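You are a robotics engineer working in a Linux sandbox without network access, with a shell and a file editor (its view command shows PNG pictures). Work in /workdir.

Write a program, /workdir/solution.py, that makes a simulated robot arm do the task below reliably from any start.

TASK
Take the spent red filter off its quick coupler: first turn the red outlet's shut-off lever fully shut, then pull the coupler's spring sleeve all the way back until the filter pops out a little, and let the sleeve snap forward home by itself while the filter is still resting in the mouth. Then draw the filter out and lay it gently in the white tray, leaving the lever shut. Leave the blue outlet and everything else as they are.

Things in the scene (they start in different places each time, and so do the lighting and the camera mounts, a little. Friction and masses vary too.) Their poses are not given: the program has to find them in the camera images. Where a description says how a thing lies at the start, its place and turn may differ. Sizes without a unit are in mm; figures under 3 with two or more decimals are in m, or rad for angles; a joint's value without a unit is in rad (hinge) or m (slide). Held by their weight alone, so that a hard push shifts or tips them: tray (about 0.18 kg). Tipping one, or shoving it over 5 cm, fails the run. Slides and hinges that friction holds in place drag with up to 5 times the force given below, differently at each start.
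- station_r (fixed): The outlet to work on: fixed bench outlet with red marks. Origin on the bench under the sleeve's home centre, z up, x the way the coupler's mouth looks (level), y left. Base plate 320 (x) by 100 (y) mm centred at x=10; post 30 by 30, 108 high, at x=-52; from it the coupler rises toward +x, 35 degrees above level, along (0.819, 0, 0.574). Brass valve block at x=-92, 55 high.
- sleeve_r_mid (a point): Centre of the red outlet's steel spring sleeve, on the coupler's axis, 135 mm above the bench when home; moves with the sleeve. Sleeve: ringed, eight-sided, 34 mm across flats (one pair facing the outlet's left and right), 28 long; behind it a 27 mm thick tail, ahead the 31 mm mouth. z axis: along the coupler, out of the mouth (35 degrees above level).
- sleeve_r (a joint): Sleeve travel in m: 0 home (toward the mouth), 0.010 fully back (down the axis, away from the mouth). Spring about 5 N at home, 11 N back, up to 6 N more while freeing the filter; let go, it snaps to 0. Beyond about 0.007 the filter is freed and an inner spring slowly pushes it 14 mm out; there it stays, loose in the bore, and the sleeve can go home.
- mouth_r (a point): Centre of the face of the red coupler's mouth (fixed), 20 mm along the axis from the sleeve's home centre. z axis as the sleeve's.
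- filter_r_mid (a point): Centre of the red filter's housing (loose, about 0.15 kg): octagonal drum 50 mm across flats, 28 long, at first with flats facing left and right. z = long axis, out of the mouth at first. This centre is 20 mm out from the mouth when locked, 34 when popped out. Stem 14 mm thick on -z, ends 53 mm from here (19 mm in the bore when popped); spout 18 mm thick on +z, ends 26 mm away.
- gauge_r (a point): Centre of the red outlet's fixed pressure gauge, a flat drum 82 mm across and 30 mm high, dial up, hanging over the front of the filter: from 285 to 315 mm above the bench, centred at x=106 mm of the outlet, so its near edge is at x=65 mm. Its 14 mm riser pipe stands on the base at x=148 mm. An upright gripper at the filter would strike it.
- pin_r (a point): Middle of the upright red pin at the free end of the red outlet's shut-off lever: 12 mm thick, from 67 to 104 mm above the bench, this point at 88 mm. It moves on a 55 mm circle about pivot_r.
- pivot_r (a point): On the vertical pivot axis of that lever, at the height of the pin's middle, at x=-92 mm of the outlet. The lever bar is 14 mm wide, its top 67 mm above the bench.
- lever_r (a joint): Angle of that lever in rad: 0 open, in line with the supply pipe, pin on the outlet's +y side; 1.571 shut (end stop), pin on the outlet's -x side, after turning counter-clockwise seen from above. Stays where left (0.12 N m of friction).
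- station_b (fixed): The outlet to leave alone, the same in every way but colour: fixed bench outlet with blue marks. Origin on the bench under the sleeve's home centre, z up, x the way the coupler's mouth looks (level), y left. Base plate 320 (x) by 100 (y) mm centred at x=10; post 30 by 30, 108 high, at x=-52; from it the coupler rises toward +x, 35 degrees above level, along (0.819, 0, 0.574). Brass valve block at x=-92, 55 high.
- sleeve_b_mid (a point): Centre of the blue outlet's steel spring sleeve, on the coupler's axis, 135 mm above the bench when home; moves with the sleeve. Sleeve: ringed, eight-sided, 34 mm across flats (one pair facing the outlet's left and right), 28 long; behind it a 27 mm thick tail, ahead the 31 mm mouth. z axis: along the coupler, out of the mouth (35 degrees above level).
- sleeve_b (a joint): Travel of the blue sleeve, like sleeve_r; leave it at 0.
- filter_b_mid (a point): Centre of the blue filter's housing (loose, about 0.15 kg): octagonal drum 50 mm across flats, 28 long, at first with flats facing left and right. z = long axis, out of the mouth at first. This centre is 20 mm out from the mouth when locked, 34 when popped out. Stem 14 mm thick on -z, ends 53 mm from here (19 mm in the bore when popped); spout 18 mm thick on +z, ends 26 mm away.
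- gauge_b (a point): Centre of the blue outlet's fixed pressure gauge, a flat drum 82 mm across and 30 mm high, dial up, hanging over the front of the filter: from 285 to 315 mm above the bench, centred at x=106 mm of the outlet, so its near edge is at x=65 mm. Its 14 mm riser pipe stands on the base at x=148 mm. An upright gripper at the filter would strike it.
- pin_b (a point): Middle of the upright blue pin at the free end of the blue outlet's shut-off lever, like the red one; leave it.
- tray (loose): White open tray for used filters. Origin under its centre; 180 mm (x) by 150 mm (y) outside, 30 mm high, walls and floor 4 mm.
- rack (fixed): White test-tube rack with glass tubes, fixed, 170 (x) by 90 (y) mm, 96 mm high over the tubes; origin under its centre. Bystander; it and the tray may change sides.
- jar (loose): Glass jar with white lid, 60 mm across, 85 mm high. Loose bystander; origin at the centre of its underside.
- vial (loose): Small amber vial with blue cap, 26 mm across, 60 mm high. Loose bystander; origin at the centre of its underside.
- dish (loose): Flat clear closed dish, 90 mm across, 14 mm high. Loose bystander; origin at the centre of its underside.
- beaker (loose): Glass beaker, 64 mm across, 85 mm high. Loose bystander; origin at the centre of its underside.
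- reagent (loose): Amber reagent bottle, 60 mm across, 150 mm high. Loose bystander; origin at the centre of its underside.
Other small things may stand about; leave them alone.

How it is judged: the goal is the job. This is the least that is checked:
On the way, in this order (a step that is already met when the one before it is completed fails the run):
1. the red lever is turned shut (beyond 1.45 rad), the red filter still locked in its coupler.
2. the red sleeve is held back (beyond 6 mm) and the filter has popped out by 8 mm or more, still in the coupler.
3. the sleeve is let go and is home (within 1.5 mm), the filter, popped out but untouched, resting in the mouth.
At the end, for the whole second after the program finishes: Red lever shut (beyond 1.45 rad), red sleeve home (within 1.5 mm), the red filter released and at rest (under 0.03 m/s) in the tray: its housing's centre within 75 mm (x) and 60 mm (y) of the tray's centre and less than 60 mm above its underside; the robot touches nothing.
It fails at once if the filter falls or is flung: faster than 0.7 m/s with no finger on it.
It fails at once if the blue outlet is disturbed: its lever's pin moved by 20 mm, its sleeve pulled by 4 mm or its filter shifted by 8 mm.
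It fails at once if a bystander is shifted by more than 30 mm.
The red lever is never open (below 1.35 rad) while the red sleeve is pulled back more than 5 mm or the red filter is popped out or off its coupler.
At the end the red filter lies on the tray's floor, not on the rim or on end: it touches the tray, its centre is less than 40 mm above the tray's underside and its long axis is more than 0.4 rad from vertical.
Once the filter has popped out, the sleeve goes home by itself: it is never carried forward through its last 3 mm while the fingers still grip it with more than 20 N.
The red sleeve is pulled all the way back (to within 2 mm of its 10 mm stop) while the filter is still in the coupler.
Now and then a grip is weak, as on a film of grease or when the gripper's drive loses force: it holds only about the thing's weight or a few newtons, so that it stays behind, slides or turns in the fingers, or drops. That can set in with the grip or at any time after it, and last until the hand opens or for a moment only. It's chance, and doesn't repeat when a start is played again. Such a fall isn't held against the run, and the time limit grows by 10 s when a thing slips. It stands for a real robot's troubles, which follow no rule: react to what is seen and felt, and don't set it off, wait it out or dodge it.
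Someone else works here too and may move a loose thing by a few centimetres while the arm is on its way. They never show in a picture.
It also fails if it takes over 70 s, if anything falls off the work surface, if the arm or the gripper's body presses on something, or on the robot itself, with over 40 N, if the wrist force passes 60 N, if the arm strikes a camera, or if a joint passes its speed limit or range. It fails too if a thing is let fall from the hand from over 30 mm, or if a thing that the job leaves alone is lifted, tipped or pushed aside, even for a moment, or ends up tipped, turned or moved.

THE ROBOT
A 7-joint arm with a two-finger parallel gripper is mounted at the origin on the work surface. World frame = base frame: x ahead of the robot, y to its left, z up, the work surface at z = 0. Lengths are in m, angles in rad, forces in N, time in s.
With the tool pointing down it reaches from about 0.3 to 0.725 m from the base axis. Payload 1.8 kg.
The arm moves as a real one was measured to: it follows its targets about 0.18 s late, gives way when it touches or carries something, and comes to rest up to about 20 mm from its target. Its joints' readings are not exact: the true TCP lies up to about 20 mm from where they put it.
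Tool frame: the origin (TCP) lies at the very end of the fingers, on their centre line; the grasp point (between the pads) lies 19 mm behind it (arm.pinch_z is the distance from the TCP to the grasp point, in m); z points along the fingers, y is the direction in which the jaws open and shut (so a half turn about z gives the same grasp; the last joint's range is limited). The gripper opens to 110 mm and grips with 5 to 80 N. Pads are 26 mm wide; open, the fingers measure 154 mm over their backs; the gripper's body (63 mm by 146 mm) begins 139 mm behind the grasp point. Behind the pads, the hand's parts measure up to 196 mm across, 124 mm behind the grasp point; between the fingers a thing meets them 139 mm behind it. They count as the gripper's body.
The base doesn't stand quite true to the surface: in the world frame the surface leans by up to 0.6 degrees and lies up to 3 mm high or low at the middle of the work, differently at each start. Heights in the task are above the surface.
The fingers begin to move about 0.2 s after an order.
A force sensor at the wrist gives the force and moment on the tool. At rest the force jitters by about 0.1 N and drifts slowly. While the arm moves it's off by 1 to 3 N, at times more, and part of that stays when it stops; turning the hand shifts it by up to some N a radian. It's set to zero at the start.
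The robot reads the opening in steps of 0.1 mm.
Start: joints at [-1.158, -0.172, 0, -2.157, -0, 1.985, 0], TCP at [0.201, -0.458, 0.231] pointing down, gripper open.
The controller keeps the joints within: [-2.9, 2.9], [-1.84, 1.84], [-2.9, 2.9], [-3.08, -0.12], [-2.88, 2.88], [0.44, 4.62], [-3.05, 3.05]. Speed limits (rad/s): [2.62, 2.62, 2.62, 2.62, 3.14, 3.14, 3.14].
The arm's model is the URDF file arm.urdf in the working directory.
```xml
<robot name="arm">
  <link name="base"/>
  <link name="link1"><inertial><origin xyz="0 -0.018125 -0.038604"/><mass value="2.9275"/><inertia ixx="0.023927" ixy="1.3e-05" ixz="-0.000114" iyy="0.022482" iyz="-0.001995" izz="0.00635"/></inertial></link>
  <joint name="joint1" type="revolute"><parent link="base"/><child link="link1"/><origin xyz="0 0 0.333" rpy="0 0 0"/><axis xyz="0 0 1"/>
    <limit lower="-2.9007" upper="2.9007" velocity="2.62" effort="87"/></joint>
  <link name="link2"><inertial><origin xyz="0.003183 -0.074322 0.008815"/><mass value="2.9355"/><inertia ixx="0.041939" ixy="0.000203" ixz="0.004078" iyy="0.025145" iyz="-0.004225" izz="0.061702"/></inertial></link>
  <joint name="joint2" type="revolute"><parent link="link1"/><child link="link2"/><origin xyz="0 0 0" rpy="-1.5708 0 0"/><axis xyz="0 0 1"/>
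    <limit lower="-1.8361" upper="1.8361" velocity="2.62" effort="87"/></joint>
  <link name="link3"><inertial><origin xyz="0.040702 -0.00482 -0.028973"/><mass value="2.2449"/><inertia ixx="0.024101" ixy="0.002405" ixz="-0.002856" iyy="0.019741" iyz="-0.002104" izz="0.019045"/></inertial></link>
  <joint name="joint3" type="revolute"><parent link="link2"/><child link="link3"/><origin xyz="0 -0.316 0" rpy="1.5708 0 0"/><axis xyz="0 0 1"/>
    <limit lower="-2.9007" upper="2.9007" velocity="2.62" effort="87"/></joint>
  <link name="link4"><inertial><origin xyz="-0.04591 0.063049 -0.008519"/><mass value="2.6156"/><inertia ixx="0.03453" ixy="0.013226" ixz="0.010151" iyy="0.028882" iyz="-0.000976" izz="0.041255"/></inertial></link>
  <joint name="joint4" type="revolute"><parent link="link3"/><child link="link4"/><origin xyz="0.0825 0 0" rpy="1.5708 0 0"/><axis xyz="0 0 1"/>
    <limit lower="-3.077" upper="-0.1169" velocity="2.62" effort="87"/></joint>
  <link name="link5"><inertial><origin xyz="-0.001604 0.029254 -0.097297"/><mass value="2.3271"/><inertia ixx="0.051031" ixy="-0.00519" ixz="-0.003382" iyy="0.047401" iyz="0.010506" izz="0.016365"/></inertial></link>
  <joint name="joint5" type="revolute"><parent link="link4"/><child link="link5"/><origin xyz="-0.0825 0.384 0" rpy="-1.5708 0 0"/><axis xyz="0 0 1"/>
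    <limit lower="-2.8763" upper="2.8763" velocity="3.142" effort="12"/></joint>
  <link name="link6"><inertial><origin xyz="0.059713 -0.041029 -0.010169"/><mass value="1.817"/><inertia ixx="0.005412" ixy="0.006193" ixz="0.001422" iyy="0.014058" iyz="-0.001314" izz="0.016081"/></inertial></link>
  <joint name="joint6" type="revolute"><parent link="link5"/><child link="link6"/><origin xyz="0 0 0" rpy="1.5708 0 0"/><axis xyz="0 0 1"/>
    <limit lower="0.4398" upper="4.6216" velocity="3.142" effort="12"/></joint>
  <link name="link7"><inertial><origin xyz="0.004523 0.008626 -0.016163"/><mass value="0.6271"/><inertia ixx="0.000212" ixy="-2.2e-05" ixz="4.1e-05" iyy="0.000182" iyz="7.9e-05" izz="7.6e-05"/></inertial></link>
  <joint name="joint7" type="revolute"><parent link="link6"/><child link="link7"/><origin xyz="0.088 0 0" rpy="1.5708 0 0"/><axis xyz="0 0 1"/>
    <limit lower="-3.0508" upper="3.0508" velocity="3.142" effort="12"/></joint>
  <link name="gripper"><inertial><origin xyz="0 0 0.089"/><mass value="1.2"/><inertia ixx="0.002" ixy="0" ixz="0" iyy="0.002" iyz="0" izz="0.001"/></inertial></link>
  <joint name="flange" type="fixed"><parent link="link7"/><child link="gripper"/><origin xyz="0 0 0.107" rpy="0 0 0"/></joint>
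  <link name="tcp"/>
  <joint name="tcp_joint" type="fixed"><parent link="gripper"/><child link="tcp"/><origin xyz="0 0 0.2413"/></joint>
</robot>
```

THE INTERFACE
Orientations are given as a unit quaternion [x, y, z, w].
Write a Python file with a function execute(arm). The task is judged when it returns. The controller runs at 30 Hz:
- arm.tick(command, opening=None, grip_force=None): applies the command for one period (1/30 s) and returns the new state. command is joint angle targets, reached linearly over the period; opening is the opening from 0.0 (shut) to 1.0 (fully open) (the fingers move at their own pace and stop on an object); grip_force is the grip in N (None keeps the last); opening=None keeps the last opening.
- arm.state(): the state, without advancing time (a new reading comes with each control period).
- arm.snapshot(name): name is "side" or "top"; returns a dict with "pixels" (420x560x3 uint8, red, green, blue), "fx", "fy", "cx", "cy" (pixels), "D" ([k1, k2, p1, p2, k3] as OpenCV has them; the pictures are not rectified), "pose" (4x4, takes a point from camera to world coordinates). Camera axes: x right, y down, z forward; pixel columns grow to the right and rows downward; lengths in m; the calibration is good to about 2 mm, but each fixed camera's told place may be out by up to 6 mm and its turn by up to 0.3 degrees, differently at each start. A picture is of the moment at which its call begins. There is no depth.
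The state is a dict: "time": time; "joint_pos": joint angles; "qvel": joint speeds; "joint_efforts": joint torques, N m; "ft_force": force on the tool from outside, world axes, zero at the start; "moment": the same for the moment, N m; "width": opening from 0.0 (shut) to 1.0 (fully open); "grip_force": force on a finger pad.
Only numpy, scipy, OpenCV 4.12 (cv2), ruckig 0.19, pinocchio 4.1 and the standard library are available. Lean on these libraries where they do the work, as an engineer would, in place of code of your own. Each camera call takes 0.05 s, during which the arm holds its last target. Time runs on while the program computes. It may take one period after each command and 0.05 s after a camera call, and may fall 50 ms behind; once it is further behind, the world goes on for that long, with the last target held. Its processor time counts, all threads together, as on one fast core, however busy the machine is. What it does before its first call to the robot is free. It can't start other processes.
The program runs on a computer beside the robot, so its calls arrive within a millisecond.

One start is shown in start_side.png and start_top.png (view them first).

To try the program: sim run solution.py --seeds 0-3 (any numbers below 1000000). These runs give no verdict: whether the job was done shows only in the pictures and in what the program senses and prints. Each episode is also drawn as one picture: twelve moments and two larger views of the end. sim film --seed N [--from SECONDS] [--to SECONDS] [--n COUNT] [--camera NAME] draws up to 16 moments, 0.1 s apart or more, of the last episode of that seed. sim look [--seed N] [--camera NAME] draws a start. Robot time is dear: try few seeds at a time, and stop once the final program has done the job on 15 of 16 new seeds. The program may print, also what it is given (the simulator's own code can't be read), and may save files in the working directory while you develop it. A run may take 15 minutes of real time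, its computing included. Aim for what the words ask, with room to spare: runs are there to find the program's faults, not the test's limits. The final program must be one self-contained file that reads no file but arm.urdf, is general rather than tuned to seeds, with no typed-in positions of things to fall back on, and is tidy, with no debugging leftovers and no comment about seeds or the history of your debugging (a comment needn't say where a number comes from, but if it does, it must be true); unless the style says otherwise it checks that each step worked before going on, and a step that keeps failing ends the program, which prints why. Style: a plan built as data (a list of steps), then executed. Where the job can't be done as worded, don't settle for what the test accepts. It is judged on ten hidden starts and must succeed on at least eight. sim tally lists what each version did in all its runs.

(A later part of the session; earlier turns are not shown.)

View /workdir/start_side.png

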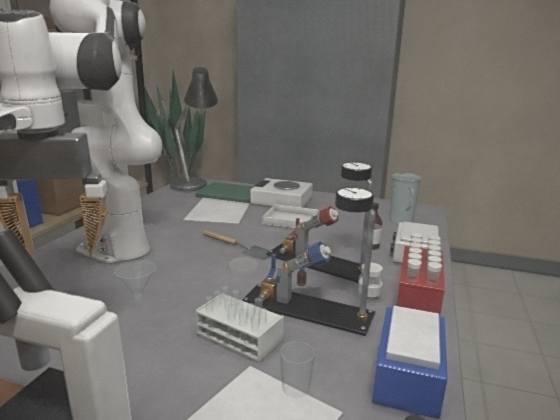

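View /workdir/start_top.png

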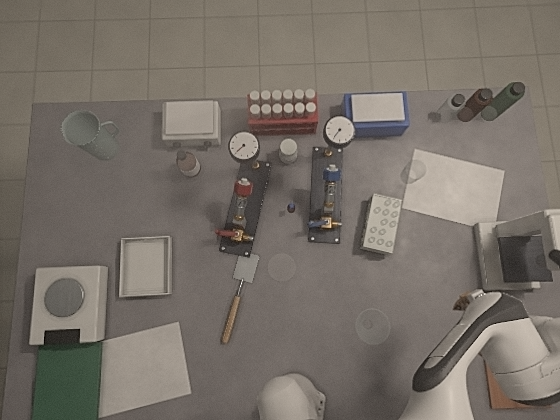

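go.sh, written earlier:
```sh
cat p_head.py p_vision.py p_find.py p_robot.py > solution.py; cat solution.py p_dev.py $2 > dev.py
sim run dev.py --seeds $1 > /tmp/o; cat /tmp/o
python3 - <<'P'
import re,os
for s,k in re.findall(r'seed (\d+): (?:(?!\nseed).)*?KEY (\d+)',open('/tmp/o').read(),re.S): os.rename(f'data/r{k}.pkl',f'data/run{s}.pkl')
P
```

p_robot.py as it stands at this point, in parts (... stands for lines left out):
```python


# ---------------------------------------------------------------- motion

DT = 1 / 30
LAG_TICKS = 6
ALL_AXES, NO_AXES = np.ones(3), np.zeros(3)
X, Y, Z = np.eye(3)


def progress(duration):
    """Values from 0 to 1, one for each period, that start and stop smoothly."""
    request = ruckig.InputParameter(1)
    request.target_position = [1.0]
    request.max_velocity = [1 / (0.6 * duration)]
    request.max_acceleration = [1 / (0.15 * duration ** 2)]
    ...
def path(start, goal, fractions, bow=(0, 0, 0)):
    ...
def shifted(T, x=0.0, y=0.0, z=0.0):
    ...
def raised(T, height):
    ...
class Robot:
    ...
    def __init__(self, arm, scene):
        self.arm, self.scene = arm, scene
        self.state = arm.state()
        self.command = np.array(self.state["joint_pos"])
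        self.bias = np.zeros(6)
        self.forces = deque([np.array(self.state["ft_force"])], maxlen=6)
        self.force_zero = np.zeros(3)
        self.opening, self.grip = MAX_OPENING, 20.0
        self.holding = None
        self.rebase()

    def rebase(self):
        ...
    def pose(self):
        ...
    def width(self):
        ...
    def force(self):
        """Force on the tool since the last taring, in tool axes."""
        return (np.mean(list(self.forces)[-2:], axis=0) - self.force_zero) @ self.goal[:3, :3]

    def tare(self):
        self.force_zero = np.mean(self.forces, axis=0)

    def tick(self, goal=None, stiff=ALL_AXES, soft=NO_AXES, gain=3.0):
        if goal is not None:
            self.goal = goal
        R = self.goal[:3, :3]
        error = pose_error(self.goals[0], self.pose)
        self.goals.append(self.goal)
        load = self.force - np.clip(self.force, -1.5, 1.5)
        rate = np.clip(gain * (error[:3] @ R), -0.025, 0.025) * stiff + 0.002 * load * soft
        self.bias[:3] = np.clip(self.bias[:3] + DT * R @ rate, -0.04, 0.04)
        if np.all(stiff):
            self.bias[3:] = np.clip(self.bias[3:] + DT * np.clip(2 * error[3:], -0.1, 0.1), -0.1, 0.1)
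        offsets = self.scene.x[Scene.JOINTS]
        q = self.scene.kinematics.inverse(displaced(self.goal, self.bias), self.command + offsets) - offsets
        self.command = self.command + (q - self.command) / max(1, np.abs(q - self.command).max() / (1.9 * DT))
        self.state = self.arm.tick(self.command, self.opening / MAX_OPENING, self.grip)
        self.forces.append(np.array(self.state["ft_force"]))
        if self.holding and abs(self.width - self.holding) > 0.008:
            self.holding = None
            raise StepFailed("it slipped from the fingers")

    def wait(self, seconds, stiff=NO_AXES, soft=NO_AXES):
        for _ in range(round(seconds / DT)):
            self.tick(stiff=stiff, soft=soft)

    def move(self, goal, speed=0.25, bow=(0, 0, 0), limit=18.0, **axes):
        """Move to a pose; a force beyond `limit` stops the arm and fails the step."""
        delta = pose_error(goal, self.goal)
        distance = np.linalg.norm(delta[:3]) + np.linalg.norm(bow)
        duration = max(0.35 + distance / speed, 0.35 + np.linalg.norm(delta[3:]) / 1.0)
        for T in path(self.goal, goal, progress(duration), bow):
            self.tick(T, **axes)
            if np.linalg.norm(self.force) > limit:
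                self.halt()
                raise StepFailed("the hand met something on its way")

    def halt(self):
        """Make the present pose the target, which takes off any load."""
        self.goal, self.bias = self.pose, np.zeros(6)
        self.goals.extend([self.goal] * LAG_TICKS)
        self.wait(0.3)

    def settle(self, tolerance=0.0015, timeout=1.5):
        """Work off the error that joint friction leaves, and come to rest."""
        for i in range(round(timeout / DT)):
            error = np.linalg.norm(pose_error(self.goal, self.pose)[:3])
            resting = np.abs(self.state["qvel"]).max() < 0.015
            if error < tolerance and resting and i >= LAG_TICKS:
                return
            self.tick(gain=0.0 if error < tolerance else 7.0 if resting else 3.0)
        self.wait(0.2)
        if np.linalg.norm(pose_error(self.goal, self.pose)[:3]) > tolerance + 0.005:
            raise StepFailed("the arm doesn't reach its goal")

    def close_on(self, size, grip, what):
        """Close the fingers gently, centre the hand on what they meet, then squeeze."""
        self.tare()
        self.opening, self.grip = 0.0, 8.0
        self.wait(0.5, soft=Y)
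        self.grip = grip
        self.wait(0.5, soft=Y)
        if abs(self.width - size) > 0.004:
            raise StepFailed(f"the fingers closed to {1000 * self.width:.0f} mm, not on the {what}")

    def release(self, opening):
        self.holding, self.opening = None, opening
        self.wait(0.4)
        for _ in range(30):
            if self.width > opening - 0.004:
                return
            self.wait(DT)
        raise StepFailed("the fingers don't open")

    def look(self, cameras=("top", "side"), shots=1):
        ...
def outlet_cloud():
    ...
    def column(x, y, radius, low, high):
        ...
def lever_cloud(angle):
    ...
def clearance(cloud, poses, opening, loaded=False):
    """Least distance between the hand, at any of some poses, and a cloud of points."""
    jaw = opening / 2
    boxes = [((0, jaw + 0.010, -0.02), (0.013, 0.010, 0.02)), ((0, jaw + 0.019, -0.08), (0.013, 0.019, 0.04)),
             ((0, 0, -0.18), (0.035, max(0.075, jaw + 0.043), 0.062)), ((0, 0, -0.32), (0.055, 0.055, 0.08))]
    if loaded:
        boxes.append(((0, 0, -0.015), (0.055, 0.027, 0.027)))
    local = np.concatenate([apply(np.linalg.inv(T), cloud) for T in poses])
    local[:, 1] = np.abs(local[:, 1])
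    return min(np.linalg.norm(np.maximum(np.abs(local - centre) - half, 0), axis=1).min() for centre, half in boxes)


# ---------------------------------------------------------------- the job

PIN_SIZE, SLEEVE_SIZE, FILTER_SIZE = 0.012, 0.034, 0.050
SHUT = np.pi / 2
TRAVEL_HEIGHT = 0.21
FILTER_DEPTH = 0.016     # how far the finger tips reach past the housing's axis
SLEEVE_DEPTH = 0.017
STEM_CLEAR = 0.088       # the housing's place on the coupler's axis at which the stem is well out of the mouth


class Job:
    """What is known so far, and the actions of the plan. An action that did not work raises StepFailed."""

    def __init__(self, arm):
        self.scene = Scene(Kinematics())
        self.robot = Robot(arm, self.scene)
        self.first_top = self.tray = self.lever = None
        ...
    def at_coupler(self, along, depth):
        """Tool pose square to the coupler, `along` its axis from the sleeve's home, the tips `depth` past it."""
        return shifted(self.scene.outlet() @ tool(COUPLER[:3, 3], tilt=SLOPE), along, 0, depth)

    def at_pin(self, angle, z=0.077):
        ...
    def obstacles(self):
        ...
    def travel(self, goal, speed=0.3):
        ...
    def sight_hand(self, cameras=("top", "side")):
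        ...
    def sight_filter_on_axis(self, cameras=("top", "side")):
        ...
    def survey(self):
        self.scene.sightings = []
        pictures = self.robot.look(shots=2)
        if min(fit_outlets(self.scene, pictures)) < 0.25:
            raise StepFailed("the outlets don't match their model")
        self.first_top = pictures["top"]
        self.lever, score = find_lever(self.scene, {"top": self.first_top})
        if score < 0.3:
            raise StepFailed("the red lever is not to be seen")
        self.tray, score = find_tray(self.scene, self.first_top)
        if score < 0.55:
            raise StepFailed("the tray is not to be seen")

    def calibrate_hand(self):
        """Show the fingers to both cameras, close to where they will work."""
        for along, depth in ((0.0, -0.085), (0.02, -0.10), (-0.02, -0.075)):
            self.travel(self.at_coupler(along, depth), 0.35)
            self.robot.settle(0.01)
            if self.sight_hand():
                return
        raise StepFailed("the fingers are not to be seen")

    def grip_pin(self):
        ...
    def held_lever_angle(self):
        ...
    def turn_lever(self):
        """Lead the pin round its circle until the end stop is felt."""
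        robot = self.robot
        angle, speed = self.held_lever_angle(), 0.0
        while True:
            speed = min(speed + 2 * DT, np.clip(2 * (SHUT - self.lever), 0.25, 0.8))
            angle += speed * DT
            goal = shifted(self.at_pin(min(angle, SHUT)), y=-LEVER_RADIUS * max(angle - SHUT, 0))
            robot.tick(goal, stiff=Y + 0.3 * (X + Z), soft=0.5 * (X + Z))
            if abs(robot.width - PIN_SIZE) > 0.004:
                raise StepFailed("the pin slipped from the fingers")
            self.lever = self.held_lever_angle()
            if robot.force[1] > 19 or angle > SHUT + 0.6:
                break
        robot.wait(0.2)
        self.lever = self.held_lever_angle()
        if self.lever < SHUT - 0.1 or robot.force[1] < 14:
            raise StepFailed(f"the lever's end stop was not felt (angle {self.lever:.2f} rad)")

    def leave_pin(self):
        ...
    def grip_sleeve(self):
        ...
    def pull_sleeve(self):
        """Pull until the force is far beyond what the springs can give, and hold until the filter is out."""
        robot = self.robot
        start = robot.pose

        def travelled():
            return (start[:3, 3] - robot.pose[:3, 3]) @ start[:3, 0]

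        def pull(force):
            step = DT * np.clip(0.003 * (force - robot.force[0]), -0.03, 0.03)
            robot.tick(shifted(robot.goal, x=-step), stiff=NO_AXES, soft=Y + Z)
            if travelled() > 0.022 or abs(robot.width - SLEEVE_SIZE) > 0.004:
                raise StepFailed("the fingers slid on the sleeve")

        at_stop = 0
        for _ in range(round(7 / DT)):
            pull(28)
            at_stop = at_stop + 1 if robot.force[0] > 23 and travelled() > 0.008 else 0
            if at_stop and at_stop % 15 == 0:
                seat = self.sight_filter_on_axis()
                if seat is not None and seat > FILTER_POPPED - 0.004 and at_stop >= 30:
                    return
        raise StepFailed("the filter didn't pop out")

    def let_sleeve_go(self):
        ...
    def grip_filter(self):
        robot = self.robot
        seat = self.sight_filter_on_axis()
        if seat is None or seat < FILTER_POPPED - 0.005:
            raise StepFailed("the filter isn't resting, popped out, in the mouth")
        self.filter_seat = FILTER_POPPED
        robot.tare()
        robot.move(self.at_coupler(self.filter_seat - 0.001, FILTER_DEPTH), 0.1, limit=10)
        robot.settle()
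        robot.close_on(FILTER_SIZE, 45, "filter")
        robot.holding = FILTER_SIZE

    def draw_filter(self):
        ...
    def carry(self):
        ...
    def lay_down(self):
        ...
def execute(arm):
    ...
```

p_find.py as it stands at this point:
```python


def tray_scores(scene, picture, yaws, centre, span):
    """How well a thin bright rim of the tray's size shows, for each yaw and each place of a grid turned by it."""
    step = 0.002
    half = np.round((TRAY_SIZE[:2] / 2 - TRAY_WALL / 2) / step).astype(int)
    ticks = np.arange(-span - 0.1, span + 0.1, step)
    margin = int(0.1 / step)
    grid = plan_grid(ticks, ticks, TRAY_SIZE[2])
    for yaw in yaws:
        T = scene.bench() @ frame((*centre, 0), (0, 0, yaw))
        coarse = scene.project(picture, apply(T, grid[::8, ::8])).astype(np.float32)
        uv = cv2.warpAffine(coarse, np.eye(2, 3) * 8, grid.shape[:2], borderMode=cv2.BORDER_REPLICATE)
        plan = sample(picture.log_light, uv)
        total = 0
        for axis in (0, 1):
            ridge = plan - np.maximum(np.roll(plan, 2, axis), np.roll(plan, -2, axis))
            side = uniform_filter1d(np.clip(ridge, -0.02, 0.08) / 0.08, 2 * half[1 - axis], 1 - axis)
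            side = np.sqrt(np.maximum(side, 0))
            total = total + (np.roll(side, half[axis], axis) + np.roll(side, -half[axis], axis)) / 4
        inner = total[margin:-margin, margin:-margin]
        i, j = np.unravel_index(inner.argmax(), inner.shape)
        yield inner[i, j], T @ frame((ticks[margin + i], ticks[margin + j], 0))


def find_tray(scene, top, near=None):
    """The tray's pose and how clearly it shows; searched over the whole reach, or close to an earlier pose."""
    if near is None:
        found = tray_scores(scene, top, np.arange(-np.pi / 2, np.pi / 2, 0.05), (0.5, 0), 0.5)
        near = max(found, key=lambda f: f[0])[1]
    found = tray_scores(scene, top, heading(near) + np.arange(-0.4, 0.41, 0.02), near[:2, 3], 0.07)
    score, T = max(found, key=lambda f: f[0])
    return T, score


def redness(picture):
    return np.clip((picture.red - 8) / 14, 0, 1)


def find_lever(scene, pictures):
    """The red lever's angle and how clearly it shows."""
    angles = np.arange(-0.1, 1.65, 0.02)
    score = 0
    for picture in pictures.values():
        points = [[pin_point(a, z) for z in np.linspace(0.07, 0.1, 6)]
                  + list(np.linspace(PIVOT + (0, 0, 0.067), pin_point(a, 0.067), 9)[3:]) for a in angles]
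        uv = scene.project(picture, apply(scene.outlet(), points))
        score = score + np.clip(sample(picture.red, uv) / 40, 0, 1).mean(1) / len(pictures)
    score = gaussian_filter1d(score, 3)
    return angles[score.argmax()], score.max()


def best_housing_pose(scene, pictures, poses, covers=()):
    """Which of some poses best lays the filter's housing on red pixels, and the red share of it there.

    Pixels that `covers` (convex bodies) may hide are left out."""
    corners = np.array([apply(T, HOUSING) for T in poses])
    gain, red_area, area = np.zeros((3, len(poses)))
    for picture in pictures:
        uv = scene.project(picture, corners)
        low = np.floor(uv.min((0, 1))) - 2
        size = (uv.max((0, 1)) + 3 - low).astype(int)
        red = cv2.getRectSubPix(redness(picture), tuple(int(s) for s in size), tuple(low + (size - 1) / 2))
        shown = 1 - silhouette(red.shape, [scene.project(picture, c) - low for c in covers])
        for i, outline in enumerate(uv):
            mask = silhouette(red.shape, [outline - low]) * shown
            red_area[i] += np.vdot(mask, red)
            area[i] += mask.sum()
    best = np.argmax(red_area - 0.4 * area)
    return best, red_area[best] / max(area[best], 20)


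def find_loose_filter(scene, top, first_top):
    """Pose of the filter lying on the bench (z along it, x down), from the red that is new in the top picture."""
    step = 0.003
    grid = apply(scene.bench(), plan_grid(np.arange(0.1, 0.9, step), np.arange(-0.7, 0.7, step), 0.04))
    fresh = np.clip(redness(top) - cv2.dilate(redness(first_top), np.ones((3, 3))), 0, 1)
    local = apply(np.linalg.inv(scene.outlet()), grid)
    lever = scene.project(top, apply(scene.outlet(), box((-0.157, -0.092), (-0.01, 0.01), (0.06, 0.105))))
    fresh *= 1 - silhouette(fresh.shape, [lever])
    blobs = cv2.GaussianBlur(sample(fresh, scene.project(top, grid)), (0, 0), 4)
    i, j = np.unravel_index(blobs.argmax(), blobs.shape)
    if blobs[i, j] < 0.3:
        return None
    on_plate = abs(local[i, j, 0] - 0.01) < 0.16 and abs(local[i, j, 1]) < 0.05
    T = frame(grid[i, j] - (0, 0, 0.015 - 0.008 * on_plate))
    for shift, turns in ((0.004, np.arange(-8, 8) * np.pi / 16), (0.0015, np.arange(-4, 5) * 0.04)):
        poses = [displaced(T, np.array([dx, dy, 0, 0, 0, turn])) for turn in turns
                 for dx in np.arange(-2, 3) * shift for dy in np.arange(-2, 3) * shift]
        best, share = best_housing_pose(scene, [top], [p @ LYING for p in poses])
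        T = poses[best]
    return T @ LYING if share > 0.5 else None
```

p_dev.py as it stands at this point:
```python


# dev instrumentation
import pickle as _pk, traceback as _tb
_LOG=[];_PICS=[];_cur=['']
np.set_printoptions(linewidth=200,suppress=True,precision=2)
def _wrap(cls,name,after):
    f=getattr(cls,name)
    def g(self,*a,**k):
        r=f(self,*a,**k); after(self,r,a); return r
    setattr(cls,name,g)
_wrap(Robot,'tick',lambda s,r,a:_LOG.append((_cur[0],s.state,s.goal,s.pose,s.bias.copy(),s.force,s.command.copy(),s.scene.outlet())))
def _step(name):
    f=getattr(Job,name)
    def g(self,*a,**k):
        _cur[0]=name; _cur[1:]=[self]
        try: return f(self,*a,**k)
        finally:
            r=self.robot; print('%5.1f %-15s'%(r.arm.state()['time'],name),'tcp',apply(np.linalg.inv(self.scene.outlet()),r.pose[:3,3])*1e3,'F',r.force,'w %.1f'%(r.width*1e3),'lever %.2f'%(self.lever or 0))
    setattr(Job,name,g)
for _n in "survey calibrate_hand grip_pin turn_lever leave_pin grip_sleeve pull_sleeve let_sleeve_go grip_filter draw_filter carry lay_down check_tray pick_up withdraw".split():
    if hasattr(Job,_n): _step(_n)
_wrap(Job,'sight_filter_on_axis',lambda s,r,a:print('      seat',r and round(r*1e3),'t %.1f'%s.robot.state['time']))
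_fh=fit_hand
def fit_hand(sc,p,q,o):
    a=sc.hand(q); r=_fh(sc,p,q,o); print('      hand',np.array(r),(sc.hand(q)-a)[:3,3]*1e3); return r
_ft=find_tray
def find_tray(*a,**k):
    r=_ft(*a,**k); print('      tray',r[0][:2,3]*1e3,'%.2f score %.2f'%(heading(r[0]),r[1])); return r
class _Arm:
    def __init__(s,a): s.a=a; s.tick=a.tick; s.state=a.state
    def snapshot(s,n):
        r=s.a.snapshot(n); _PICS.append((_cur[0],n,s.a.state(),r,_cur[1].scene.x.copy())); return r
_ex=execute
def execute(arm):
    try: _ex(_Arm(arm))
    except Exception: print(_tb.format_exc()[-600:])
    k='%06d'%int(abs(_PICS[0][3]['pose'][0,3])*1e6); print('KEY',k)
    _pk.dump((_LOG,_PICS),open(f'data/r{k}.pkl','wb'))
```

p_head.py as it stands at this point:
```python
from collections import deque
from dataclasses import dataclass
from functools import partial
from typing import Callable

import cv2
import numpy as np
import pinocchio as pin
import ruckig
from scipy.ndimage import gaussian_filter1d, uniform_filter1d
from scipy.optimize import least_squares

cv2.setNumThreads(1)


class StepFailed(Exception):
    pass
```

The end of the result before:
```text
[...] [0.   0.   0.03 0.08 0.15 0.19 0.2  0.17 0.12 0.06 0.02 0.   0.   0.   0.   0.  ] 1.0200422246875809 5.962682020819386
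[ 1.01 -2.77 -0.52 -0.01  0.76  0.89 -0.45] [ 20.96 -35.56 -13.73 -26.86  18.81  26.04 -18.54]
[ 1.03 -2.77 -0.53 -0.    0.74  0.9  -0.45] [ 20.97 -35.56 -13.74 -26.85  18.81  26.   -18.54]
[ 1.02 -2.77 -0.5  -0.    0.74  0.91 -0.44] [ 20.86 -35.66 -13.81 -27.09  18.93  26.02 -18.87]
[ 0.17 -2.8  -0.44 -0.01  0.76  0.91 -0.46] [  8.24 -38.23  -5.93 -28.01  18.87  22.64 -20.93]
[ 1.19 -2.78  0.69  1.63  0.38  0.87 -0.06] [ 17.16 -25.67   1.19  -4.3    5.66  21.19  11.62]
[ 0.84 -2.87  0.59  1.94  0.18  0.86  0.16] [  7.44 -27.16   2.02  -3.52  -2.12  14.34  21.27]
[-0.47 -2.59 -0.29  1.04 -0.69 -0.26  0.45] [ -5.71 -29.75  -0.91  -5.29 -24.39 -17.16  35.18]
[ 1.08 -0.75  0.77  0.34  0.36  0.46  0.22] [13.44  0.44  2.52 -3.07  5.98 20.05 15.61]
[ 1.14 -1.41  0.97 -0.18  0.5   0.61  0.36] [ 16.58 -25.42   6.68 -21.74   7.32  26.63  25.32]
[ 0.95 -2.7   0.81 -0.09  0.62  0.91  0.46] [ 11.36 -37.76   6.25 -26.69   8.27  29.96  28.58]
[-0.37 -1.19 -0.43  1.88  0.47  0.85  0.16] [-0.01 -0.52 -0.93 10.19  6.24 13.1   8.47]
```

```bash
cd /workdir; python3 - <<'E'
s=open('p_robot.py').read()
s=s[:s.index('# ---------------------------------------------------------------- the job')]
def rep(a,b):
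    global s
    assert s.count(a)==1,a
    s=s.replace(a,b)
rep('LAG_TICKS = 6\n','LAG_TICKS = 9      # the arm follows about the mean of the goals of 3 to 9 periods ago\n')
rep('''        self.holding = None
        self.rebase()''','''        self.least_width = None     # while a thing is carried: the opening below which it is lost
        self.rebase()''')
rep('soft=NO_AXES, gain=3.0)','soft=NO_AXES, gain=1.0)')
rep('''        error = pose_error(self.goals[0], self.pose)
''','''        pose = self.pose
        error = np.mean([pose_error(self.goals[i], pose) for i in (1, 3, 5)], axis=0)
''')
rep('np.clip(2 * error[3:], -0.1, 0.1)','np.clip(0.7 * gain * error[3:], -0.08, 0.08)')
rep('''        if self.holding and abs(self.width - self.holding) > 0.008:
            self.holding = None
''','''        if self.least_width and self.width < self.least_width:
            self.least_width = None
''')
a=s.index('    def settle('); b=s.index('    def close_on')
s=s[:a]+'''    def settle(self, tolerance=0.0025, timeout=2.0):
        """Work off the error that joint friction leaves, and come to rest."""
        for i in range(round(timeout / DT)):
            error = np.linalg.norm(pose_error(self.goal, self.pose)[:3])
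            resting = np.abs(self.state["qvel"]).max() < 0.02
            if error < tolerance and resting and i >= LAG_TICKS:
                return
            self.tick(gain=0.0 if error < tolerance else 3.5 if resting else 2.0)
        self.wait(0.2)
        if np.linalg.norm(pose_error(self.goal, self.pose)[:3]) > tolerance + 0.005:
            raise StepFailed("the arm doesn't reach its goal")

'''+s[b:]
rep('''        if abs(self.width - size) > 0.004:
            raise StepFailed(f"the fingers closed to {1000 * self.width:.0f} mm, not on the {what}")
''','''        if abs(self.width - size) > GRIP_TOLERANCE:
            raise StepFailed(f"the fingers closed to {1000 * self.width:.0f} mm, not on the {what}")
        if self.state["grip_force"] < grip / 2:
            raise StepFailed(f"the grip on the {what} is weak")
''')
rep('self.holding, self.opening = None, opening','self.least_width, self.opening = None, opening')
rep('X, Y, Z = np.eye(3)\n','X, Y, Z = np.eye(3)\nGRIP_TOLERANCE = 0.006\n')
rep('''    def move(self, goal''','''    def can_follow(self, poses):
        """Whether the joints can take the tool through some poses, starting from where they are."""
        kinematics, q = self.scene.kinematics, self.command
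        for T in poses:
            q = kinematics.inverse(T, q)
            if np.abs(pose_error(T, kinematics.forward(q))).max() > 0.002:
                return False
        return True

    def move(self, goal''')
open('p_robot.py','w').write(s)
E
cat > p_job.py <<'E'
# ---------------------------------------------------------------- the job

PIN_SIZE, SLEEVE_SIZE, FILTER_SIZE = 0.012, 0.034, 0.050
SHUT = np.pi / 2
TRAVEL_HEIGHT = 0.22
SLEEVE_DEPTH = 0.017     # how far the finger tips reach past the coupler's axis
FILTER_DEPTH = 0.017
STEM_OUT = 0.073         # the housing's place on the coupler's axis at which its stem leaves the mouth
DRAWN = 0.088


class Job:
    """What is known so far, and the actions of the plan. An action that did not work raises StepFailed."""

    def __init__(self, arm):
        self.scene = Scene(Kinematics())
        self.robot = Robot(arm, self.scene)
        self.home = self.robot.goal
        self.first_top = self.tray = self.lever = None
        self.filter_is = "in the mouth"         # or "in the hand", or "lying"
        self.grasp_tilt, self.grasp_depth = 0.0, FILTER_DEPTH
        self.tray_yaw = 0.0

    # ---- poses and paths

    def at_coupler(self, along, depth):
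        """Tool pose square to the coupler, `along` its axis from the sleeve's home, the tips `depth` past it."""
        return shifted(self.scene.outlet() @ tool(COUPLER[:3, 3], tilt=SLOPE), along, 0, depth)

    def at_pin(self, angle, z=0.078):
        """Upright tool pose at the lever's pin, with y pointing the way that shuts the lever."""
        return self.scene.outlet() @ tool(pin_point(angle, z), angle - SHUT)

    def at_tray(self, height, yaw):
        """Tool pose that holds the filter level, `height` above the middle of the tray's floor."""
        centre = (0, 0, TRAY_WALL + FILTER_SIZE / 2 + height)
        return shifted(self.tray @ tool(centre, yaw, self.grasp_tilt), z=self.grasp_depth)

    def obstacles(self):
        blue = np.concatenate([outlet_cloud(), lever_cloud(0), lever_cloud(0.4),
                               apply(COUPLER, prism(0.027, (0.026, 0.04, 0.054, 0.066), 10))])
        red = np.concatenate([outlet_cloud(), lever_cloud(self.lever)])
        return np.concatenate([apply(self.scene.outlet("blue"), blue), apply(self.scene.outlet(), red)])

    def route(self, goal):
        """How far to swing in toward the robot's base on the way to a pose, and the clearance that this leaves."""
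        robot, cloud = self.robot, self.obstacles()
        middle = (goal[:3, 3] + robot.goal[:3, 3]) / 2 * (1, 1, 0)
        radius = np.linalg.norm(middle)
        bows = [middle * (r / radius - 1) for r in np.arange(max(radius, 0.34), 0.335, -0.03)]
        gaps = np.array([clearance(cloud, path(robot.goal, goal, np.linspace(0.1, 1, 13), bow),
                                   robot.opening or robot.width, self.filter_is == "in the hand") for bow in bows])
        best = np.argmax(gaps >= min(0.06, gaps.max() - 0.003))
        if not robot.can_follow(path(robot.goal, goal, np.linspace(0, 1, 25), bows[best])):
            return bows[best], 0.0
        return bows[best], gaps[best]

    def travel(self, goal, speed=0.3):
        bow, gap = self.route(goal)
        if gap < 0.005:
            raise StepFailed("there is no free way for the hand")
        self.robot.move(goal, speed, bow)

    # ---- looking

    def sight_hand(self, cameras=("top", "side")):
        """Correct the estimate of the joints' errors from pictures of the fingers, if they show well enough."""
        robot, scene = self.robot, self.scene
        before = scene.x.copy(), list(scene.sightings)
        seen = min(fit_hand(scene, robot.look(cameras, 2), np.array(robot.state["joint_pos"]), robot.width)) > 0.45
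        if not seen:
            scene.x, scene.sightings = before
        robot.rebase()
        return seen

    def sight_filter(self, drops=(0.0,)):
        """The housing's place along the coupler's axis and its drop below it, or None if it isn't seen there."""
        places = [(along, drop) for along in np.arange(0.032, 0.105, 0.0015) for drop in drops]
        poses = [shifted(self.scene.outlet() @ COUPLER, x=drop, z=along) for along, drop in places]
        covers = [apply(self.robot.pose, body) for body in (*fingers(self.robot.width), HAND_BODY)]
        best, share = best_housing_pose(self.scene, self.robot.look().values(), poses, covers)
        return places[best] if share > 0.35 else None

    def filter_has_popped(self):
        place = self.sight_filter()
        return place is not None and place[0] > FILTER_POPPED - 0.0055

    def sight_tray(self):
        """Look again for the tray, which may have been moved; returns how far."""
        tray, score = find_tray(self.scene, self.robot.look(("top",), 2)["top"], self.tray)
        if score < 0.55:
            return 0.0
        moved = np.linalg.norm(tray[:3, 3] - self.tray[:3, 3])
        self.tray = tray
        return moved

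    def sight_lying_filter(self):
        """Move the arm out of the picture, and find the filter on the bench or in the tray."""
        robot = self.robot
        robot.move(raised(robot.goal, max(TRAVEL_HEIGHT - 0.04 - robot.goal[2, 3], 0)))
        self.travel(self.home, 0.4)
        robot.wait(0.3)
        self.sight_tray()
        lying = find_loose_filter(self.scene, robot.look(("top",), 2)["top"], self.first_top)
        if lying is None:
            raise StepFailed("the filter is not to be seen lying anywhere")
        return lying

    def in_tray(self, lying):
        ends = apply(np.linalg.inv(self.tray) @ lying, [(0, 0, -0.014), (0, 0, 0.014)])
        return bool(np.all(np.abs(ends[:, :2]) < TRAY_SIZE[:2] / 2 - 0.025))

    # ---- getting ready

    def survey(self):
        self.scene.sightings = []
        pictures = self.robot.look(shots=2)
        if min(fit_outlets(self.scene, pictures)) < 0.25:
            raise StepFailed("the outlets don't match their model")
        self.robot.rebase()
        self.first_top = pictures["top"]
        self.lever, score = find_lever(self.scene, self.first_top)
        if score < 0.3:
            raise StepFailed("the red lever is not to be seen")
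        self.tray, score = find_tray(self.scene, self.first_top)
        if score < 0.55:
            raise StepFailed("the tray is not to be seen")

    def calibrate_hand(self):
        """Show the fingers to both cameras, close to where they will work."""
        for along, depth in ((0.0, -0.085), (0.025, -0.11), (-0.03, -0.10)):
            self.travel(self.at_coupler(along, depth), 0.35)
            self.robot.settle(0.015)
            if self.sight_hand():
                return
        raise StepFailed("the fingers are not to be seen")

    # ---- the lever

    def grip_pin(self):
        robot = self.robot
        robot.opening = 0.05
        robot.move(self.at_pin(self.lever, 0.15))
        robot.settle(0.008)
        self.sight_hand(("side",))
        robot.tare()
        robot.move(self.at_pin(self.lever), 0.08, limit=10)
        robot.settle(0.003)
        robot.close_on(PIN_SIZE, 20, "pin")

    def held_lever_angle(self):
        x, y, _ = apply(np.linalg.inv(self.scene.outlet()), shifted(self.robot.pose, z=-0.01)[:3, 3]) - PIVOT
        return np.arctan2(-x, y)

    def turn_lever(self):
        """Lead the pin round its circle until the end stop is felt."""
        robot = self.robot
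        angle, speed = self.held_lever_angle(), 0.0
        while not (self.lever > SHUT - 0.08 and robot.force[1] < -14):
            if angle > SHUT + 0.7 or np.linalg.norm(robot.force) > 30:
                raise StepFailed(f"the lever's end stop was not felt (angle {self.lever:.2f} rad)")
            speed = min(speed + 2 * DT, np.clip(2 * (SHUT - self.lever), 0.35, 0.8))
            angle += speed * DT
            goal = shifted(self.at_pin(min(angle, SHUT)), y=LEVER_RADIUS * max(angle - SHUT, 0))
            robot.tick(goal, stiff=Y + 0.5 * (X + Z), soft=0.5 * (X + Z), gain=2.0)
            if abs(robot.width - PIN_SIZE) > GRIP_TOLERANCE:
                raise StepFailed("the pin slipped from the fingers")
            self.lever = self.held_lever_angle()
        robot.wait(0.2)
        robot.halt()
        self.lever = self.held_lever_angle()
        if self.lever < SHUT - 0.08:
            raise StepFailed("the lever came back off its end stop")

    def leave_pin(self):
        robot = self.robot
        robot.halt()
        robot.release(0.05)
        robot.move(raised(robot.goal, max(0.16 - robot.goal[2, 3], 0)))

    # ---- the sleeve

    def grip_sleeve(self):
        robot = self.robot
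        robot.opening = 0.08
        robot.move(self.at_coupler(-0.003, -0.055))
        robot.settle(0.008)
        self.sight_hand()
        robot.tare()
        robot.move(self.at_coupler(-0.003, SLEEVE_DEPTH), 0.08, limit=10)
        robot.settle()
        robot.close_on(SLEEVE_SIZE, 60, "sleeve")

    def pull_toward(self, force):
        """One period of pulling down the coupler's axis, the pull tending to `force`."""
        robot = self.robot
        step = DT * np.clip(0.003 * (force - robot.force[0]), -0.04, 0.035)
        robot.tick(shifted(robot.goal, x=-step), stiff=NO_AXES, soft=Y + Z)

    def pull_sleeve(self):
        """Pull harder than the springs can answer, so against the stop, and hold until the filter is out."""
        robot = self.robot
        start, at_stop = robot.pose, 0
        for _ in range(round(7 / DT)):
            self.pull_toward(27)
            travelled = (start[:3, 3] - robot.pose[:3, 3]) @ start[:3, 0]
            if travelled > 0.022 or abs(robot.width - SLEEVE_SIZE) > GRIP_TOLERANCE:
                raise StepFailed("the fingers slid on the sleeve")
            at_stop = at_stop + 1 if robot.force[0] > 22 and travelled > 0.008 else 0
            if at_stop >= 30 and at_stop % 10 == 0 and self.filter_has_popped():
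                return
        raise StepFailed("the filter didn't pop out")

    def let_sleeve_go(self):
        """Open the fingers while they still hold the sleeve back, so that it goes home by its own spring."""
        robot = self.robot
        for _ in range(round(0.6 / DT)):
            if robot.force[0] > 18:
                self.pull_toward(14)
        robot.release(0.085)
        robot.halt()

    # ---- the filter

    def grip_filter(self):
        robot = self.robot
        place = self.sight_filter()
        if place is None or place[0] < FILTER_POPPED - 0.0055:
            raise StepFailed("the filter isn't resting, popped out, in the mouth")
        robot.tare()
        robot.move(self.at_coupler(max(place[0], FILTER_POPPED) - 0.001, FILTER_DEPTH), 0.09, limit=10)
        robot.settle()
        robot.close_on(FILTER_SIZE, 50, "filter")

    def draw_filter(self):
        """Draw along the axis, giving way sideways, and lift once the stem is seen to be out."""
        robot = self.robot
        along = (robot.pose[:3, 3] - self.at_coupler(0, 0)[:3, 3]) @ robot.goal[:3, 0]
        robot.least_width = FILTER_SIZE - GRIP_TOLERANCE
        robot.move(shifted(robot.goal, x=DRAWN + 0.003 - along), 0.035, limit=20, stiff=X, soft=Y + Z, gain=2.0)
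        robot.wait(0.3, stiff=X, soft=Y + Z)
        robot.least_width = 0.008
        along, drop = self.sight_filter(np.arange(-0.006, 0.025, 0.003)) or (DRAWN, 0.0)
        if along < STEM_OUT + 0.002 and drop < 0.005:
            robot.move(shifted(robot.goal, x=min(FILTER_POPPED - along, 0)), 0.035, limit=12, stiff=X, soft=Y + Z)
            raise StepFailed("the filter stayed behind in the bore")
        self.filter_is = "in the hand"
        if along < DRAWN - 0.008:
            robot.move(shifted(robot.goal, x=min(DRAWN - along, 0.015)), 0.05)
        robot.move(shifted(robot.goal, z=-0.07), 0.15, limit=12)

    def take_stock(self):
        """After a failure with the filter: find out where it is, and free the hand unless it carries it."""
        robot = self.robot
        robot.least_width = None
        robot.wait(0.3)
        robot.halt()
        if self.filter_is == "in the hand" and robot.width > 0.008:
            robot.least_width = 0.008
            robot.move(raised(robot.goal, max(TRAVEL_HEIGHT - robot.goal[2, 3], 0)), 0.15)
            return
        robot.release(0.085)
        if self.filter_is == "in the mouth":
            robot.move(self.at_coupler(0.03, -0.06), 0.15)
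            robot.wait(0.2)
            if self.sight_filter():
                return
        self.filter_is = "lying"

    def pick_up(self):
        """Take the filter from where it lies, the hand leaning as little as the outlets allow."""
        robot = self.robot
        lying = self.sight_lying_filter()
        if self.in_tray(lying):
            return
        robot.opening = 0.075
        cloud, options = self.obstacles(), []
        yaw = np.arctan2(lying[1, 2], lying[0, 2])
        for turn, tilt, roll in product((0, np.pi), (0, -0.2, 0.2, -0.4, 0.4, -0.6, 0.6), (0, -0.2, 0.2, -0.38, 0.38)):
            depth = min(FILTER_DEPTH, 0.021 - 0.013 * abs(np.sin(tilt)) - robot.opening / 2 * abs(np.sin(roll)))
            grasp = frame(lying[:3, 3], (0, 0, yaw + turn)) @ frame(rotvec=(roll, 0, 0)) @ tool((0, 0, 0), tilt=tilt)
            grasp = shifted(grasp, z=depth)
            above = shifted(grasp, z=-(TRAVEL_HEIGHT - 0.05 - grasp[2, 3]) / -grasp[2, 2])
            gap = clearance(cloud, path(above, grasp, np.linspace(0, 1, 6)), robot.opening)
            if gap > 0.006 and depth > 0.004:
                cost = abs(tilt) + 2 * abs(roll) - 60 * min(gap, 0.025)
                cost += 0.05 * np.linalg.norm(pose_error(grasp, robot.goal)[3:])
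                options.append((cost, tilt, depth, above, grasp))
        for _, tilt, depth, above, grasp in sorted(options, key=lambda option: option[0])[:12]:
            if self.route(above)[1] > 0.005 and robot.can_follow(
                    path(robot.goal, above, np.linspace(0, 1, 25)) + path(above, grasp, np.linspace(0, 1, 5))):
                break
        else:
            raise StepFailed("the hand can't get at the filter where it lies")
        self.travel(above, 0.35)
        robot.settle(0.008)
        self.sight_hand(("side",))
        robot.tare()
        try:
            robot.move(raised(grasp, 0.002), 0.12, limit=10)
            robot.settle(0.003)
            robot.close_on(FILTER_SIZE, 50, "filter")
            self.filter_is, self.grasp_tilt, self.grasp_depth = "in the hand", tilt, depth
            robot.least_width = 0.008
        finally:
            if self.filter_is == "lying":
                robot.release(0.075)
            robot.move(above, 0.2)

    def carry(self):
        robot = self.robot
        robot.tare()
        height = TRAVEL_HEIGHT - 0.02
        yaws = sorted((0, np.pi), key=lambda yaw: np.linalg.norm(pose_error(self.at_tray(height, yaw), robot.goal)[3:]))
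        for self.tray_yaw in yaws:
            if self.route(self.at_tray(height, self.tray_yaw))[1] > 0.005:
                break
        self.travel(self.at_tray(height, self.tray_yaw))
        robot.settle(0.015)

    def lower(self, force, lowest):
        """Creep down until the wrist feels `force`; returns the filter's height over the floor, if held as taken."""
        robot = self.robot
        while True:
            height = robot.pose[2, 3] - self.at_tray(0, self.tray_yaw)[2, 3]
            if (robot.goal[:3, :3] @ robot.force)[2] > force or height < lowest:
                return height
            robot.tick(raised(robot.goal, -0.025 * DT))

    def lay_down(self):
        """Lower the filter until the floor is felt, and only then open the fingers."""
        robot = self.robot
        self.sight_tray()
        robot.move(self.at_tray(0.05, self.tray_yaw), 0.2, limit=10)
        robot.settle(0.006)
        if self.sight_tray() > 0.008:
            robot.move(self.at_tray(0.05, self.tray_yaw), 0.1, limit=10)
            robot.settle(0.006)
        robot.tare()
        height = self.lower(3.5, -0.02)
        if height > 0.012:
            if self.sight_tray() > 0.012:
                raise StepFailed("the tray has been moved")
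            robot.grip = 8.0    # the filter hangs low or askew: a light grip lets the floor push it straight
            height = self.lower(12, 0.004)
        if not -0.02 < height < 0.025:
            raise StepFailed("the tray's floor was not felt where it should be")
        robot.wait(0.2)
        robot.release(0.075)
        self.filter_is = "lying"
        robot.move(raised(robot.goal, 0.07), 0.12)

    def check_result(self):
        if not self.in_tray(self.sight_lying_filter()):
            raise StepFailed("the filter isn't lying in the tray")


# ---------------------------------------------------------------- the plan

@dataclass(frozen=True)
class Step:
    name: str
    action: Callable
    recover: Optional[Callable] = None      # run after a failure ...
    resume: Optional[str] = None            # ... before going back to this step (by default the same one)
    filter_is: Optional[str] = None         # the step applies only while the filter is here


MAX_FAILURES = 3
PLAN = [
    Step("find the outlets, the lever and the tray", Job.survey),
    Step("find the fingers", Job.calibrate_hand),
    Step("grip the pin", Job.grip_pin, Job.leave_pin),
    Step("turn the lever shut", Job.turn_lever, Job.leave_pin, "grip the pin"),
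    Step("let go of the pin", Job.leave_pin),
    Step("grip the sleeve", Job.grip_sleeve, Job.let_sleeve_go),
    Step("pull the sleeve back", Job.pull_sleeve, Job.let_sleeve_go, "grip the sleeve"),
    Step("let the sleeve snap home", Job.let_sleeve_go),
    Step("grip the filter", Job.grip_filter, Job.take_stock, "grip the filter", "in the mouth"),
    Step("draw the filter out", Job.draw_filter, Job.take_stock, "grip the filter", "in the mouth"),
    Step("pick up the fallen filter", Job.pick_up, Job.take_stock, "grip the filter", "lying"),
    Step("carry the filter to the tray", Job.carry, Job.take_stock, "grip the filter", "in the hand"),
    Step("lay the filter down", Job.lay_down, Job.take_stock, "grip the filter", "in the hand"),
    Step("check that the filter is in the tray", Job.check_result, None, "grip the filter"),
]


def execute(arm):
    job = Job(arm)
    names = [step.name for step in PLAN]
    failures = Counter()
    index = 0
    while index < len(PLAN):
        step = PLAN[index]
        try:
            if step.filter_is in (None, job.filter_is):
                step.action(job)
            index += 1
        except StepFailed as reason:
            failures[step.name] += 1
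            print(f"Could not {step.name}: {reason}.")
            try:
                if step.recover:
                    step.recover(job)
            except StepFailed as further_reason:
                print(f"While recovering: {further_reason}.")
            if failures[step.name] >= MAX_FAILURES:
                print(f"Giving up: '{step.name}' failed {MAX_FAILURES} times.")
                return
            index = names.index(step.resume or step.name)
    print("Done: the lever is shut and the red filter lies in the tray.")
E
python3 - <<'E'
s=open('/workdir/p_find.py').read()
a=s.index('def find_lever'); b=s.index('def best_housing')
s=s[:a]+'''def find_lever(scene, top):
    """The red lever's angle and how clearly it shows."""
    angles = np.arange(-0.1, 1.65, 0.02)
    points = [np.r_[np.linspace(PIVOT + (0, 0, 0.067), pin_point(a, 0.067), 9)[3:],
                    np.linspace(pin_point(a, 0.07), pin_point(a, 0.1), 6)] for a in angles]
    red = sample(top.red, scene.project(top, apply(scene.outlet(), points)))
    score = gaussian_filter1d(np.clip(red / 40, 0, 1).mean(1), 3)
    return angles[score.argmax()], score.max()


'''+s[b:]
s=s.replace("    gain, red_area, area = np.zeros((3, len(poses)))","    red_area, area = np.zeros((2, len(poses)))")
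open('/workdir/p_find.py','w').write(s)
s=open('/workdir/p_dev.py').read()
s=s.replace("_wrap(Job,'sight_filter_on_axis',lambda s,r,a:print('      seat',r and round(r*1e3),","_wrap(Job,'sight_filter',lambda s,r,a:print('      seat',r and np.array(r)*1e3,")
s=s.replace("check_tray pick_up withdraw","check_result pick_up take_stock")
s=s.replace("_fh=fit_hand","""import dataclasses as _dc
PLAN=[_dc.replace(p,action=getattr(Job,p.action.__name__),recover=p.recover and getattr(Job,p.recover.__name__)) for p in PLAN]
_wrap(Job,'lower',lambda s,r,a:print('      touch height %.1f'%(r*1e3)))
_wrap(Job,'route',lambda s,r,a:print('      route bow %.0f gap %.0f'%(np.linalg.norm(r[0])*1e3,r[1]*1e3)))
_wrap(Job,'sight_lying_filter',lambda s,r,a:print('      lying: in tray frame',(np.linalg.inv(s.tray)@r)[:3,3]*1e3,(np.linalg.inv(s.tray)@r)[:2,2],'outlet frame',(np.linalg.inv(s.scene.outlet())@r)[:3,3]*1e3))
_fh=fit_hand""").replace("def g(self,*a,**k):\n        _cur[0]=name","def g(self,*a,**k):\n        _cur[0]=name").replace("    setattr(Job,name,g)","    g.__name__=name; setattr(Job,name,g)")
open('/workdir/p_dev.py','w').write(s)
E
sed -i 's/^from collections import deque/from collections import Counter, deque/; s/^from typing import Callable/from itertools import product\nfrom typing import Callable, Optional/' p_head.py
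sed -i 's/p_robot.py >/p_robot.py p_job.py >/' go.sh; bash go.sh 0-1
```

```text
seed 0: ran (43.48 s, 3.04 s of it while the program computed)
  peaks (forces smoothed over 0.04 s; joint_speed as a share of its limit): {'wrist_N': 24.89, 'joint_speed': 0.74}
  printed:
          tray [ 384.03 -285.64] -0.04 score 0.98
      2.1 survey          tcp [-189.46 -683.17  227.78] F [0. 0. 0.] w 110.0 lever 0.34
          route bow 6 gap 72
          hand [0.92 0.87] [-2.21 -4.68 -6.98]
      5.1 calibrate_hand  tcp [-48.97   2.31 186.69] F [-0.7   0.56 -0.23] w 110.0 lever 0.34
          hand [0.49] [-2.98  0.61 -0.05]
     10.1 grip_pin        tcp [-110.28   52.87   76.56] F [ 0.22  0.11 -0.68] w 9.3 lever 0.34
     13.5 turn_lever      tcp [-149.29   -2.27   76.27] F [-0.15 -1.32 -1.35] w 9.3 lever 1.61
     14.8 leave_pin       tcp [-147.01    2.84  130.88] F [-1.12 -0.12 -0.42] w 50.0 lever 1.61
          hand [0.85 0.82] [ 0.24 -0.15  0.19]
     19.2 grip_sleeve     tcp [  9.09  -1.54 117.29] F [-3.06  3.9  -9.29] w 31.3 lever 1.61
          seat [53.  0.] t 23.3
     23.5 pull_sleeve     tcp [  1.11  -0.89 111.81] F [24.7   1.74  1.95] w 31.3 lever 1.61
     24.8 let_sleeve_go   tcp [-43.62  -1.8   67.53] F [-0.17 -0.03 -0.14] w 85.0 lever 1.61
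          seat [53.  0.] t 24.8
     28.2 grip_filter     tcp [ 53.77  -1.17 152.03] F [-0.86  0.73 -1.91] w 47.5 lever 1.61
          seat [87.5 -6. ] t 29.9
     31.0 draw_filter     tcp [ 64.41   7.45 225.9 ] F [-0.34 -0.49 -0.12] w 47.5 lever 1.61
          route bow 90 gap 30
          route bow 90 gap 30
     33.7 carry           tcp [ -17.47 -498.01  202.83] F [-0.06  0.15  0.06] w 47.5 lever 1.61
          tray [ 402.12 -294.17] -0.44 score 0.27
          tray [ 382.96 -274.92] -0.28 score 0.28
          touch height 7.4
     39.2 lay_down        tcp [ -19.32 -496.62   75.1 ] F [-0.77 -0.67 -2.04] w 75.0 lever 1.61
          route bow 0 gap 225
          tray [ 384.03 -285.64] -0.04 score 0.96
          lying: in tray frame [ 3.73  7.21 25.01] [1.   0.08] outlet frame [ -22.79 -485.32   25.01]
     42.1 check_result    tcp [-194.04 -685.93  229.07] F [-0.21 -1.08 -1.61] w 75.0 lever 1.61
    Done: the lever is shut and the red filter lies in the tray.
    KEY 294684
seed 1: ran (43.77 s, 2.97 s of it while the program computed)
  peaks (forces smoothed over 0.04 s; joint_speed as a share of its limit): {'wrist_N': 24.95, 'joint_speed': 0.64}
  printed:
          tray [ 558.59 -419.95] 0.15 score 0.87
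      1.7 survey          tcp [-356.35 -154.51  227.  ] F [0. 0. 0.] w 110.0 lever 0.28
          route bow 0 gap 84
          hand [0.78 0.87] [-1.68 10.15 -7.38]
      4.3 calibrate_hand  tcp [-52.93  22.52 192.72] F [ 0.02 -0.92 -0.19] w 110.0 lever 0.28
          hand [0.82] [-1.63 -1.56 -0.16]
      9.3 grip_pin        tcp [-107.64   52.49   76.34] F [-0.5   0.84 -1.9 ] w 9.2 lever 0.28
     12.4 turn_lever      tcp [-150.66   -3.95   76.32] F [-1.53 -3.37 -4.71] w 9.3 lever 1.64
     13.8 leave_pin       tcp [-146.67   -7.91  136.84] F [1.28 0.15 0.33] w 50.0 lever 1.64
          hand [0.79 0.8 ] [0.07 1.02 1.18]
     18.5 grip_sleeve     tcp [  8.39  -1.28 119.44] F [-0.36 -0.88 -2.93] w 31.3 lever 1.64
          seat [53.  0.] t 22.4
     22.6 pull_sleeve     tcp [  0.81  -1.93 114.08] F [24.73 -1.33  2.05] w 31.3 lever 1.64
     23.9 let_sleeve_go   tcp [-42.07  -0.65  71.73] F [ 0.39 -0.13 -0.27] w 85.0 lever 1.64
          seat [53.  0.] t 23.9
     27.5 grip_filter     tcp [ 53.92  -0.72 151.61] F [-0.12  0.99 -0.06] w 47.5 lever 1.64
          seat [87.5 -6. ] t 29.3
     30.3 draw_filter     tcp [ 62.75  -7.42 226.15] F [-0.33  0.35  0.15] w 47.5 lever 1.64
          route bow 270 gap 62
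          route bow 270 gap 62
     34.0 carry           tcp [   6.3  -176.8   212.03] F [0.57 0.23 0.8 ] w 47.5 lever 1.64
          tray [ 556.9  -422.22] 0.15 score 0.51
          tray [ 558.59 -419.95] 0.15 score 0.25
          touch height 10.0
     39.3 lay_down        tcp [  10.87 -180.8    79.44] F [-0.6  -0.6  -2.66] w 75.0 lever 1.64
          route bow 0 gap 93
          tray [ 558.88 -421.93] 0.15 score 0.83
          lying: in tray frame [ 4.84  3.73 25.04] [1.   0.09] outlet frame [  10.27 -173.02   25.04]
     42.4 check_result    tcp [-365.86 -143.68  227.36] F [ 0.48  0.38 -1.9 ] w 75.0 lever 1.64
    Done: the lever is shut and the red filter lies in the tray.
    KEY 287916
seed 0 drawn, picture: /workdir/pics/film_22_0.png
seed 1 drawn, picture: /workdir/pics/film_22_1.png
2 run
```

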